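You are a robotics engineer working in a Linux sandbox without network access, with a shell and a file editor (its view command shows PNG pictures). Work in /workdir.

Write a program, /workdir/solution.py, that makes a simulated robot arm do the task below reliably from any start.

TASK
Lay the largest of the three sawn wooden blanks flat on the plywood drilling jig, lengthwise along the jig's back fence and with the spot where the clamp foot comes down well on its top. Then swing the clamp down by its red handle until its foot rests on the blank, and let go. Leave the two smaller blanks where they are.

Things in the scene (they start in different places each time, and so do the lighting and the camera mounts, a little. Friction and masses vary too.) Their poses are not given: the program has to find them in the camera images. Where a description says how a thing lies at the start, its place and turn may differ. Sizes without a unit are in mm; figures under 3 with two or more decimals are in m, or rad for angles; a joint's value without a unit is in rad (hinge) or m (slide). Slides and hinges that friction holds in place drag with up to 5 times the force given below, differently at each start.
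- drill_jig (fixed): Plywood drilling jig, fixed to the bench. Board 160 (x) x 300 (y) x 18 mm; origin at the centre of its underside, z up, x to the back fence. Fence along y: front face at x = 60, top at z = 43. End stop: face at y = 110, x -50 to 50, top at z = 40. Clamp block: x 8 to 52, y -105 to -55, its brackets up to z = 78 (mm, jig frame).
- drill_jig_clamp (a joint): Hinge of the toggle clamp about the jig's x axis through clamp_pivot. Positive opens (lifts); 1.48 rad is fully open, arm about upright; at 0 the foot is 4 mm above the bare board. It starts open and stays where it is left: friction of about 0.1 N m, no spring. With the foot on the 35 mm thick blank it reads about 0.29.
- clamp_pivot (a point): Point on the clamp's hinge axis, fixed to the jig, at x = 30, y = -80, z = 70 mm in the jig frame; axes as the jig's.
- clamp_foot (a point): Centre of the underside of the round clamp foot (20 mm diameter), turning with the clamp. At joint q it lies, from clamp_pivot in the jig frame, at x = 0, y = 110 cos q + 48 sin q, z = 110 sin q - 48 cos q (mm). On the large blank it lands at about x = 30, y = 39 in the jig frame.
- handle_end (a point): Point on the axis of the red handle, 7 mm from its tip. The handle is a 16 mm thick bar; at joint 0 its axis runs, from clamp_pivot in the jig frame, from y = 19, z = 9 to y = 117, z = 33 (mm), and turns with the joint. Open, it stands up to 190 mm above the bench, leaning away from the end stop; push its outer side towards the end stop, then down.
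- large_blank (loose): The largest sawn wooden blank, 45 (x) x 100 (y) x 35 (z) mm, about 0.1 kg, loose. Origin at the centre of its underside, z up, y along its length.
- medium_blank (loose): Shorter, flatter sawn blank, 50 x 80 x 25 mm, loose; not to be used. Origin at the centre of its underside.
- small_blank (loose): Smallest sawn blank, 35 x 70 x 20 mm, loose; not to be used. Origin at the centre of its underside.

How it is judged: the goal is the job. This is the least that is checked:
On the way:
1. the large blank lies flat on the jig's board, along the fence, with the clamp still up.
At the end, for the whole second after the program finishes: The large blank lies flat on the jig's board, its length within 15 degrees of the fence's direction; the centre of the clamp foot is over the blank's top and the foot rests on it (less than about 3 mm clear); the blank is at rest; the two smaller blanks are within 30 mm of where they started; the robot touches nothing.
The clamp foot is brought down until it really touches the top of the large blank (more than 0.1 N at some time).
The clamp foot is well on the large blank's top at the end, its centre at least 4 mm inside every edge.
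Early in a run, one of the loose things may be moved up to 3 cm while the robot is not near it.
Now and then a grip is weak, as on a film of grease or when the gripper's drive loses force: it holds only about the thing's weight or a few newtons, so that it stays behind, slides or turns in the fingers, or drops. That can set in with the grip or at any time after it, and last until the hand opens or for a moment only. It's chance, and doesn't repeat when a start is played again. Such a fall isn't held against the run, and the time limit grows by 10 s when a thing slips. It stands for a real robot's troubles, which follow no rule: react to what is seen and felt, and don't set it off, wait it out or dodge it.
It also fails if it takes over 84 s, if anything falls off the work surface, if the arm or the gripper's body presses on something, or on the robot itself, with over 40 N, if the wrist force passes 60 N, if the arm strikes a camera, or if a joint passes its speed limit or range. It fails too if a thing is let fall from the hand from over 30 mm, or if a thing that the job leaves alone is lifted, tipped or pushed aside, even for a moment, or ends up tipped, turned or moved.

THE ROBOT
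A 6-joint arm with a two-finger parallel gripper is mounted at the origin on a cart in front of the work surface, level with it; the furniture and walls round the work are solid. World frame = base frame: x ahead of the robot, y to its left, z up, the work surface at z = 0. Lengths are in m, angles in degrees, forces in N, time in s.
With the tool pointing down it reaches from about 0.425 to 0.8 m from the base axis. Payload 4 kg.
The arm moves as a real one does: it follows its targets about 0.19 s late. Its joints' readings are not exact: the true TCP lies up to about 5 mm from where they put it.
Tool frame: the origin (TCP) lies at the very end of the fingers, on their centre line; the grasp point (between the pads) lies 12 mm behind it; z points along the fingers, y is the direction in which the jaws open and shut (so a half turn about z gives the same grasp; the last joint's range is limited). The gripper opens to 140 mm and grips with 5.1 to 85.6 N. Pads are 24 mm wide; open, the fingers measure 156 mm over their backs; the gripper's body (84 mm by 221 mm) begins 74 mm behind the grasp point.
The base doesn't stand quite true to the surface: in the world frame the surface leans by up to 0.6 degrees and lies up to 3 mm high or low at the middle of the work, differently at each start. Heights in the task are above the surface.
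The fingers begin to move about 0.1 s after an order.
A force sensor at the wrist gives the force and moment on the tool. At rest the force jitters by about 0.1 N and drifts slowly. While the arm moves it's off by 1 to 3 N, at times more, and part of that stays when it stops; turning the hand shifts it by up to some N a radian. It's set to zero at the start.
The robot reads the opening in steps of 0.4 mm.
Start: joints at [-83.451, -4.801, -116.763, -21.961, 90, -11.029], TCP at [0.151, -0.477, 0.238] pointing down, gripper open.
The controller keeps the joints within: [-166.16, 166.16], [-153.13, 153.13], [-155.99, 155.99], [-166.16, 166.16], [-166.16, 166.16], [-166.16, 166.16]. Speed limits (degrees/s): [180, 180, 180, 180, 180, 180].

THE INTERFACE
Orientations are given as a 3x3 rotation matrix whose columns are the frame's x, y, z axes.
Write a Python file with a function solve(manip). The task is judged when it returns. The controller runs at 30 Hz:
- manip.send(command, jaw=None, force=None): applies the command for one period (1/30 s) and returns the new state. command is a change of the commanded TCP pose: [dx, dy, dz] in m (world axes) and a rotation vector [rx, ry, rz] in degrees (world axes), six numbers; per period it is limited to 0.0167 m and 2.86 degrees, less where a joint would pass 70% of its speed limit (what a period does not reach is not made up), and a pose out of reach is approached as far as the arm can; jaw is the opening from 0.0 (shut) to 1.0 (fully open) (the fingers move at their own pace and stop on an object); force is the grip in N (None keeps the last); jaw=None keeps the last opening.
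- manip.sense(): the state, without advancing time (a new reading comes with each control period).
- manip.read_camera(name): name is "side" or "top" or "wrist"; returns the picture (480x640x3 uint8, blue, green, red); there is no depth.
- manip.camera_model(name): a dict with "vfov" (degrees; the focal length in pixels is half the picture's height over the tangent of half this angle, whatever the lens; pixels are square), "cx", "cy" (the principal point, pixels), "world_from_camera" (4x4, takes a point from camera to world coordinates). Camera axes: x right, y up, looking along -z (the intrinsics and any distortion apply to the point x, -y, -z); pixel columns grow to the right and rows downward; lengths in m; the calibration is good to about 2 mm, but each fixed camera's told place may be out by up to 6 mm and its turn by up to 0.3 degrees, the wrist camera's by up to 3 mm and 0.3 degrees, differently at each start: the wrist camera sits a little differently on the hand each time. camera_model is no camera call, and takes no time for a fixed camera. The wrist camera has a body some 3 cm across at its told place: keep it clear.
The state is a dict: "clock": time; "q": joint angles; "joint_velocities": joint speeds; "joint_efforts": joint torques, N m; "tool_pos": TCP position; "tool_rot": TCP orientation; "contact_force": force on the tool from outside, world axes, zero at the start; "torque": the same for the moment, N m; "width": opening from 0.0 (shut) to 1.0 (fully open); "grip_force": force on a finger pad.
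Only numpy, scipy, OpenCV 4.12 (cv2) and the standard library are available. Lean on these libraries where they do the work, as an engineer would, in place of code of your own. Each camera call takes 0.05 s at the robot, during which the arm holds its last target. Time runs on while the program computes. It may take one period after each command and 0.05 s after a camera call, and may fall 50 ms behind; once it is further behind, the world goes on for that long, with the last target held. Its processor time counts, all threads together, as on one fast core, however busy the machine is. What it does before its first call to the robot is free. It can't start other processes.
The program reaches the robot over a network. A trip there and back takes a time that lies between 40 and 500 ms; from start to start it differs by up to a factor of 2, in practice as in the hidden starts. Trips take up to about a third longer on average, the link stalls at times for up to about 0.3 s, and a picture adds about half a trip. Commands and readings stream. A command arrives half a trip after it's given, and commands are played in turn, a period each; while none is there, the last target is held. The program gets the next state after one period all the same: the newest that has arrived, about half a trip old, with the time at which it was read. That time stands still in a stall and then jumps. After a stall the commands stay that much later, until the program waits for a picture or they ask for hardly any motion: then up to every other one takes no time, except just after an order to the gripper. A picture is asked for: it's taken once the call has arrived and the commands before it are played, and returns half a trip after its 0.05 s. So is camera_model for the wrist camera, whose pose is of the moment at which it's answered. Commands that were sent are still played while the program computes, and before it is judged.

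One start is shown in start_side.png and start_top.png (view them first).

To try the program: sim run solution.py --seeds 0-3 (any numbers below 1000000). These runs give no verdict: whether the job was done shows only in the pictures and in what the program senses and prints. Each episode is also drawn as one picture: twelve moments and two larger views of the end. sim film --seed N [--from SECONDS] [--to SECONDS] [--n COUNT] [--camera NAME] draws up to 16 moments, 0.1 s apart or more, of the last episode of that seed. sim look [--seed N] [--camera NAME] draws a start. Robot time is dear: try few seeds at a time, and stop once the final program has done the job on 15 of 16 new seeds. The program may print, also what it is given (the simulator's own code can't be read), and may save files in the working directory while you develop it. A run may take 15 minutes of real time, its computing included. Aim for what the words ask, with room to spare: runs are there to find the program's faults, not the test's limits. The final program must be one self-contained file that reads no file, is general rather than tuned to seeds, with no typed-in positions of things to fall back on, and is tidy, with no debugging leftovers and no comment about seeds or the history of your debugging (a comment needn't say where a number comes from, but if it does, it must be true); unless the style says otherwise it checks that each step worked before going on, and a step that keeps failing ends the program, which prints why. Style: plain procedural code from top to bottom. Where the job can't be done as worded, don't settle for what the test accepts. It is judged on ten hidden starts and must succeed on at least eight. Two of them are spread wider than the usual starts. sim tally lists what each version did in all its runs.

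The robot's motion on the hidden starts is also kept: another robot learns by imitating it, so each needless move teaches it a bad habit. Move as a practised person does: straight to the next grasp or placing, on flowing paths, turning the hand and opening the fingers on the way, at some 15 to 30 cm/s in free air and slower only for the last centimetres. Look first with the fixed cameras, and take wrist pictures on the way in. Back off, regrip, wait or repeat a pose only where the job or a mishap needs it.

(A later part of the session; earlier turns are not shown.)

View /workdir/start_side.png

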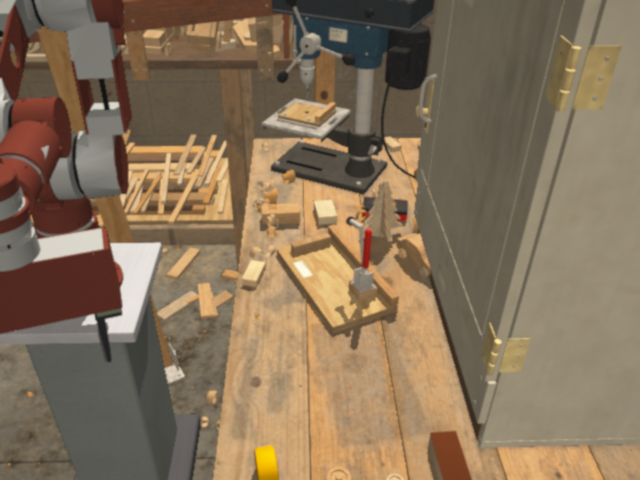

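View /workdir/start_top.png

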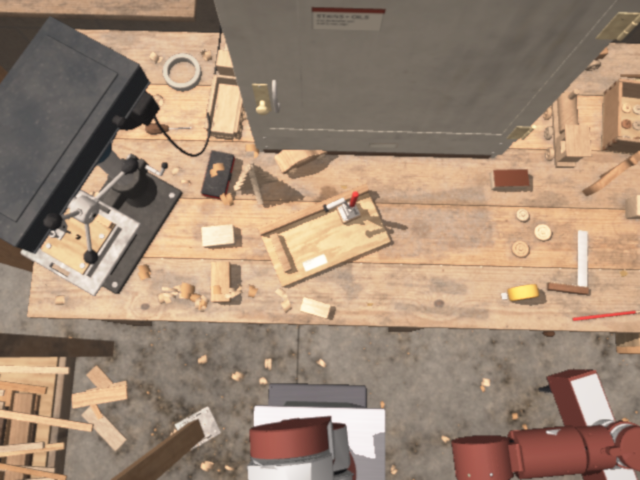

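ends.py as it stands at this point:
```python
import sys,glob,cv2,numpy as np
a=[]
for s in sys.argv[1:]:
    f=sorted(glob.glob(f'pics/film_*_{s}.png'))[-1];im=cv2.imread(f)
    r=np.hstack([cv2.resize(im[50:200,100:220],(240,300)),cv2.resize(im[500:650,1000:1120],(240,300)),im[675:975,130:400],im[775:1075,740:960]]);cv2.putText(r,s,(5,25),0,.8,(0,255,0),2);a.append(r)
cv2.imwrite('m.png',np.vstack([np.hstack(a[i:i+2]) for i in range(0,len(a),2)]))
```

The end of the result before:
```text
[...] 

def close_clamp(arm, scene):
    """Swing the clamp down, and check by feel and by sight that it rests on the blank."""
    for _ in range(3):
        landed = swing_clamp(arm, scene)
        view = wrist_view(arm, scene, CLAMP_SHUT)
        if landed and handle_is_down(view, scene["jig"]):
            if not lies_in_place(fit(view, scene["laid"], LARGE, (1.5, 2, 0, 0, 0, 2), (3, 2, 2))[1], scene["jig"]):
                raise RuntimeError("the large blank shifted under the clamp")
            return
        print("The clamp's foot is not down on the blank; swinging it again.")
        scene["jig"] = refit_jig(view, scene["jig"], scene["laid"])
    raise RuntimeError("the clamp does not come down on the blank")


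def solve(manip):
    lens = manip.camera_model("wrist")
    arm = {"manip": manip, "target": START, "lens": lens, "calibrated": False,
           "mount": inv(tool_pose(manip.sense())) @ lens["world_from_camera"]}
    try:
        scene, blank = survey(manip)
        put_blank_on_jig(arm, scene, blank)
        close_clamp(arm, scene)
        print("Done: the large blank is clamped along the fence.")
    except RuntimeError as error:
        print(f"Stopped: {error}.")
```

```bash
cd /workdir; cp solution.py keep/v3.py; sim run solution.py --seeds 400-407 | grep -v 'drawn\|printed'; python3 ends.py $(seq 400 407)
```

```text
seed 400: ran (22.88 s, 1.28 s of it while the program computed)
  peaks (forces smoothed over 0.04 s; joint_speed as a share of its limit): {'wrist_N': 21.8, 'joint_speed': 0.48}
    Done: the large blank is clamped along the fence.
seed 401: ran (23.04 s, 1.19 s of it while the program computed)
  peaks (forces smoothed over 0.04 s; joint_speed as a share of its limit): {'wrist_N': 18.61, 'joint_speed': 0.37}
    Done: the large blank is clamped along the fence.
seed 402: ran (21.81 s, 1.28 s of it while the program computed)
  peaks (forces smoothed over 0.04 s; joint_speed as a share of its limit): {'wrist_N': 24.48, 'joint_speed': 0.46}
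    Done: the large blank is clamped along the fence.
seed 403: ran (22.59 s, 1.42 s of it while the program computed)
  peaks (forces smoothed over 0.04 s; joint_speed as a share of its limit): {'wrist_N': 18.57, 'joint_speed': 0.45}
    Done: the large blank is clamped along the fence.
seed 404: ran (30.53 s, 1.52 s of it while the program computed)
  peaks (forces smoothed over 0.04 s; joint_speed as a share of its limit): {'wrist_N': 13.88, 'joint_speed': 0.38}
    The large blank cannot go onto the jig as it lies; moving it into the open first.
    Done: the large blank is clamped along the fence.
seed 405: ran (22.54 s, 1.27 s of it while the program computed)
  peaks (forces smoothed over 0.04 s; joint_speed as a share of its limit): {'wrist_N': 16.78, 'joint_speed': 0.33}
    Done: the large blank is clamped along the fence.
seed 406: ran (22.57 s, 1.27 s of it while the program computed)
  peaks (forces smoothed over 0.04 s; joint_speed as a share of its limit): {'wrist_N': 13.79, 'joint_speed': 0.34}
    Done: the large blank is clamped along the fence.
seed 407: ran (22.01 s, 1.14 s of it while the program computed)
  peaks (forces smoothed over 0.04 s; joint_speed as a share of its limit): {'wrist_N': 18.08, 'joint_speed': 0.26}
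    Done: the large blank is clamped along the fence.
8 run
```

View /workdir/m.png

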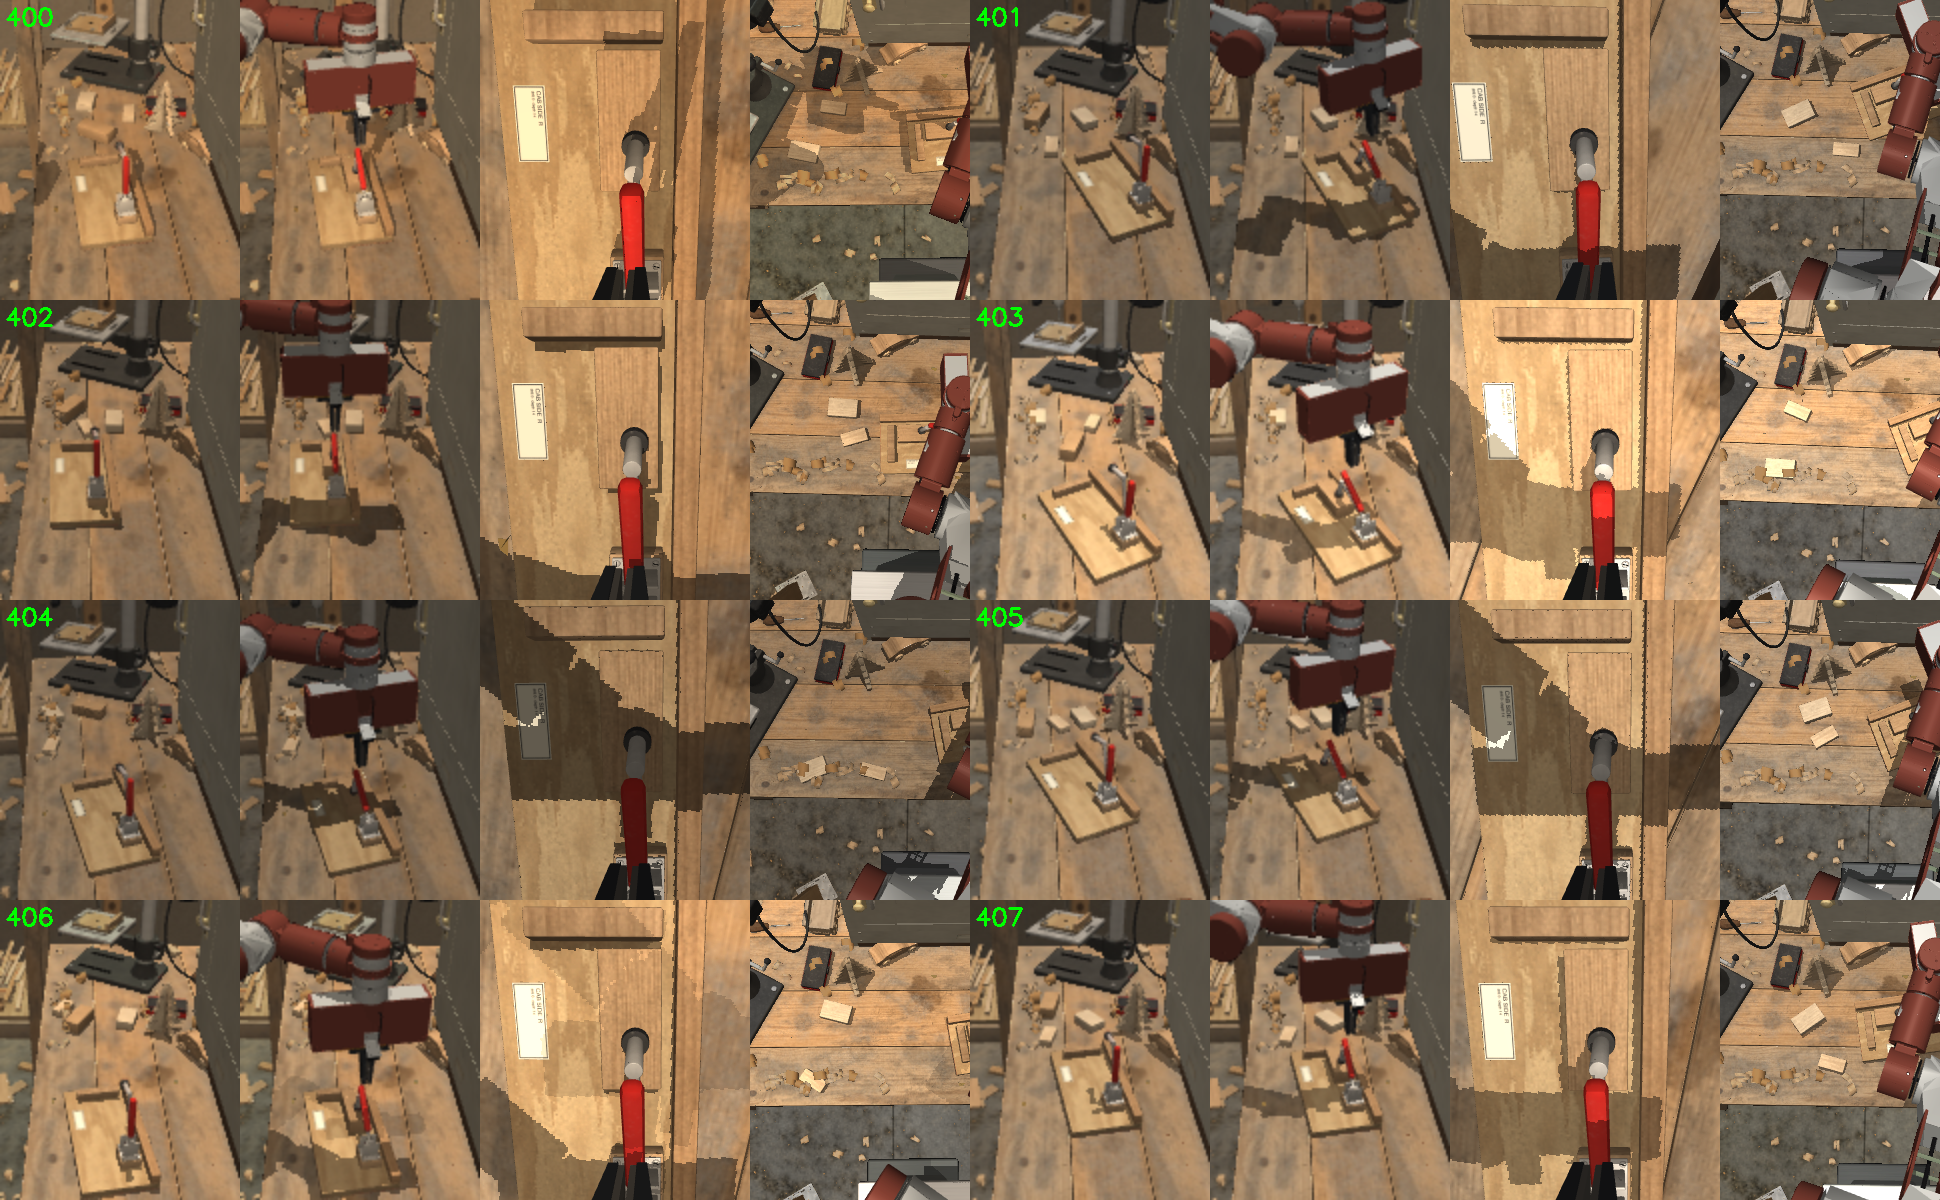

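```bash
cd /workdir; sim run solution.py --seeds 408-415 | grep -v 'drawn\|printed'; python3 ends.py $(seq 408 415)
```

```text
seed 408: ran (22.67 s, 1.1 s of it while the program computed)
  peaks (forces smoothed over 0.04 s; joint_speed as a share of its limit): {'wrist_N': 16.99, 'joint_speed': 0.45}
    Done: the large blank is clamped along the fence.
seed 409: ran (21.46 s, 1.12 s of it while the program computed)
  peaks (forces smoothed over 0.04 s; joint_speed as a share of its limit): {'wrist_N': 13.19, 'joint_speed': 0.49}
    Done: the large blank is clamped along the fence.
seed 410: ran (21.85 s, 1.5 s of it while the program computed)
  peaks (forces smoothed over 0.04 s; joint_speed as a share of its limit): {'wrist_N': 16.23, 'joint_speed': 0.27}
    Done: the large blank is clamped along the fence.
seed 411: ran (23.22 s, 1.13 s of it while the program computed)
  peaks (forces smoothed over 0.04 s; joint_speed as a share of its limit): {'wrist_N': 20.44, 'joint_speed': 0.37}
    Done: the large blank is clamped along the fence.
seed 412: ran (22.24 s, 1.56 s of it while the program computed)
  peaks (forces smoothed over 0.04 s; joint_speed as a share of its limit): {'wrist_N': 20.22, 'joint_speed': 0.3}
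    Done: the large blank is clamped along the fence.
seed 413: ran (22.6 s, 1.23 s of it while the program computed)
  peaks (forces smoothed over 0.04 s; joint_speed as a share of its limit): {'wrist_N': 25.26, 'joint_speed': 0.55}
    Done: the large blank is clamped along the fence.
seed 414: ran (21.66 s, 1.36 s of it while the program computed)
  peaks (forces smoothed over 0.04 s; joint_speed as a share of its limit): {'wrist_N': 18.64, 'joint_speed': 0.53}
    Done: the large blank is clamped along the fence.
seed 415: ran (21.02 s, 1.07 s of it while the program computed)
  peaks (forces smoothed over 0.04 s; joint_speed as a share of its limit): {'wrist_N': 17.83, 'joint_speed': 0.48}
    Done: the large blank is clamped along the fence.
8 run
```

View /workdir/m.png

```bash
cd /workdir; md5sum solution.py; sim tally | tail -60
```

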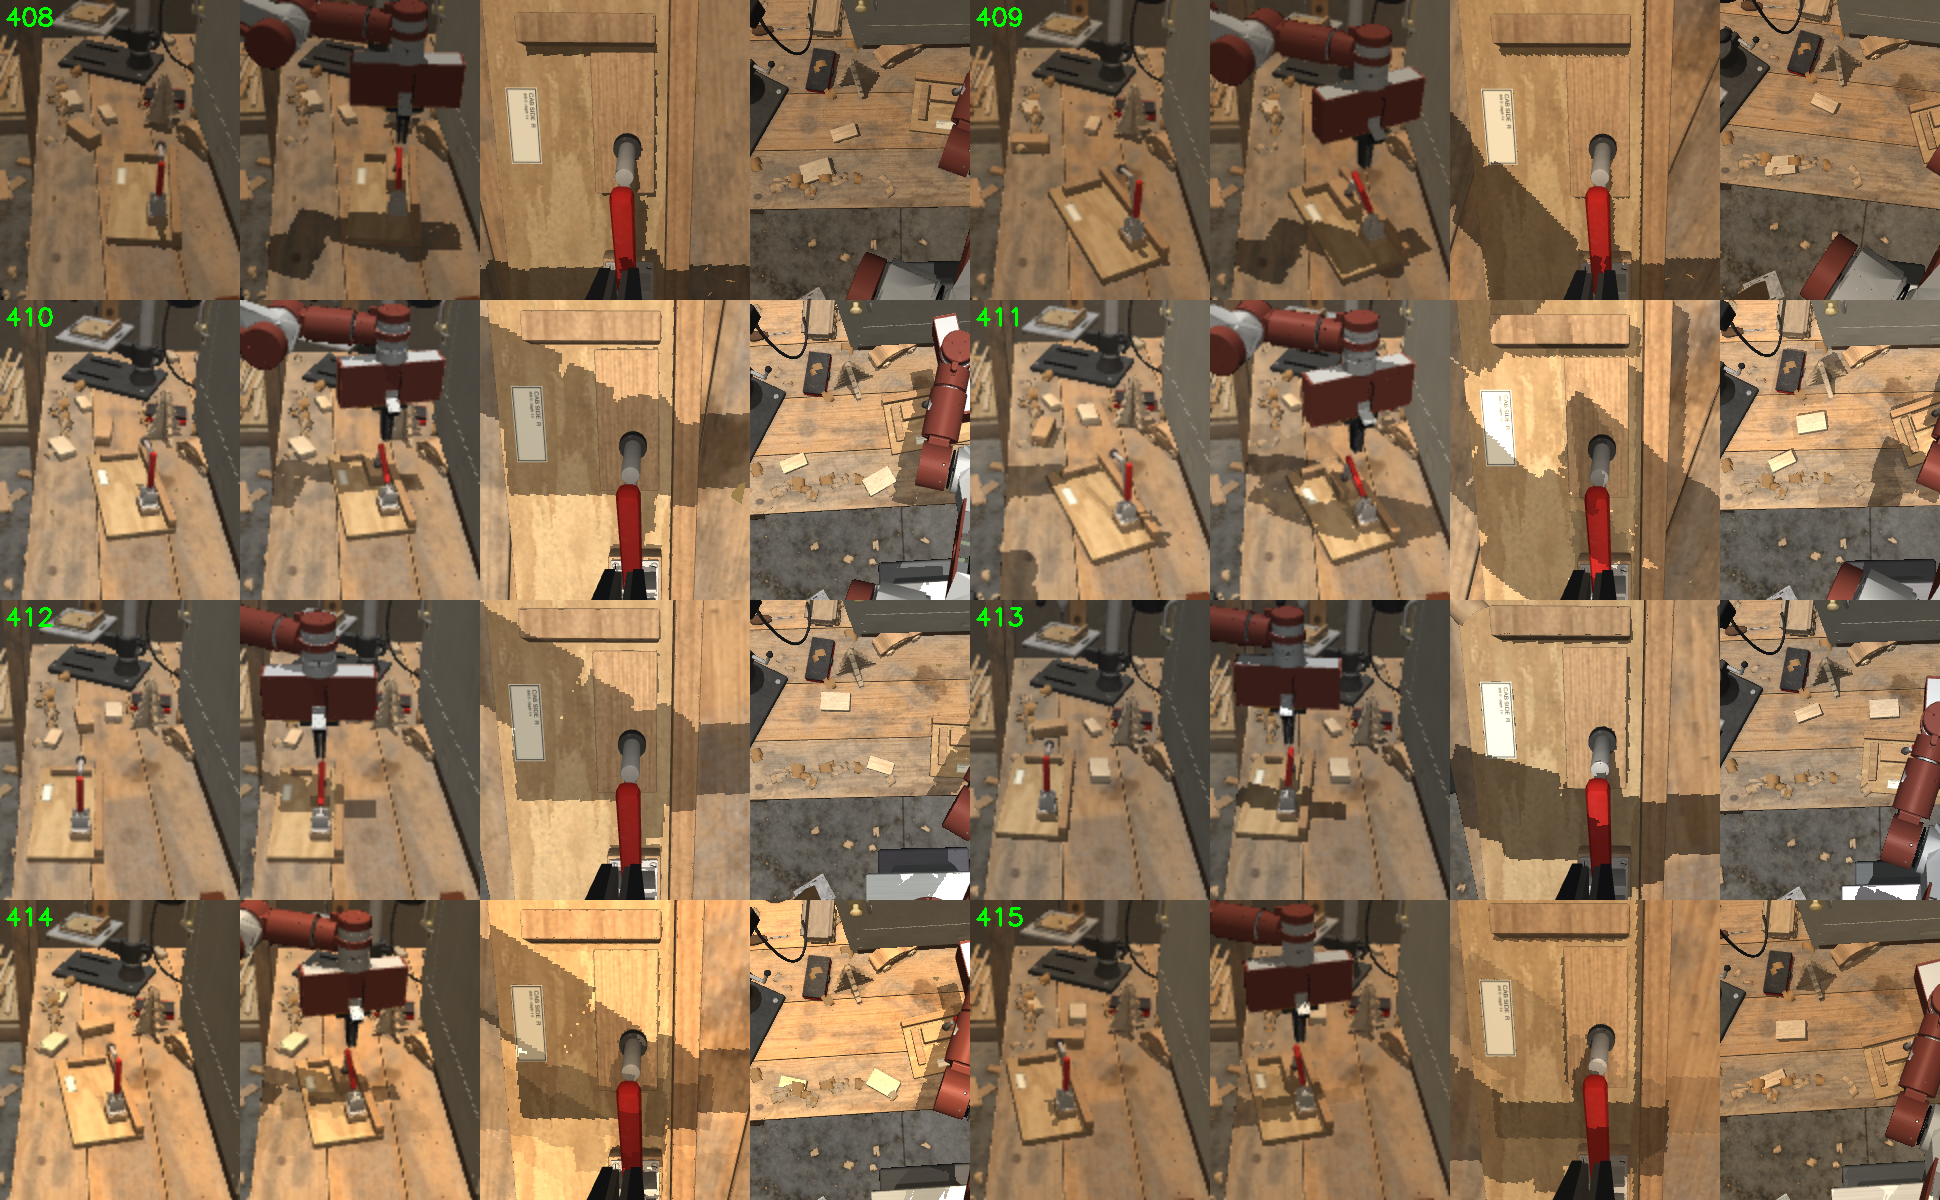

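```text
1fbec588fc9828c0ebffe900d42f1fd2  solution.py
versions 1-6: 25 runs
version 7, dev.py: 3 runs, on seeds 0,2,7; peak wrist force 40 N, highest fall 0 mm, largest shift of a thing to be left alone 0 mm
version 8, dev.py: 1 runs, on seeds 4; peak wrist force 14 N, highest fall 1 mm, largest shift of a thing to be left alone 0 mm
version 9, dev.py: 1 runs, on seeds 5; peak wrist force 56 N, highest fall 67 mm, largest shift of a thing to be left alone 0 mm
version 10, dev.py: 1 runs, on seeds 6; peak wrist force 40 N, highest fall 22 mm, largest shift of a thing to be left alone 0 mm
version 11, dev.py: 1 runs, on seeds 12; peak wrist force 19 N, highest fall 2 mm, largest shift of a thing to be left alone 0 mm
version 12, dev.py: 1 runs, on seeds 14; peak wrist force 22 N, highest fall 62 mm, largest shift of a thing to be left alone 1 mm
version 13, dev.py: 4 runs, on seeds 100-103; peak wrist force 24 N, highest fall 0 mm, largest shift of a thing to be left alone 0 mm
version 14, solution.py: 8 runs, on seeds 200-207; peak wrist force 21 N, highest fall 0 mm, largest shift of a thing to be left alone 0 mm
version 15, dev.py: 1 runs, on seeds 7; peak wrist force 20 N, highest fall 0 mm, largest shift of a thing to be left alone 0 mm
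version 16, dev.py: 1 runs, on seeds 7; peak wrist force 2 N, highest fall 0 mm, largest shift of a thing to be left alone 0 mm
version 17, solution.py: 8 runs, on seeds 300-307; peak wrist force 21 N, highest fall 0 mm, largest shift of a thing to be left alone 0 mm
version 18, solution.py as it stands: 16 runs, on seeds 400-415; peak wrist force 25 N, highest fall 0 mm, largest shift of a thing to be left alone 0 mm
```

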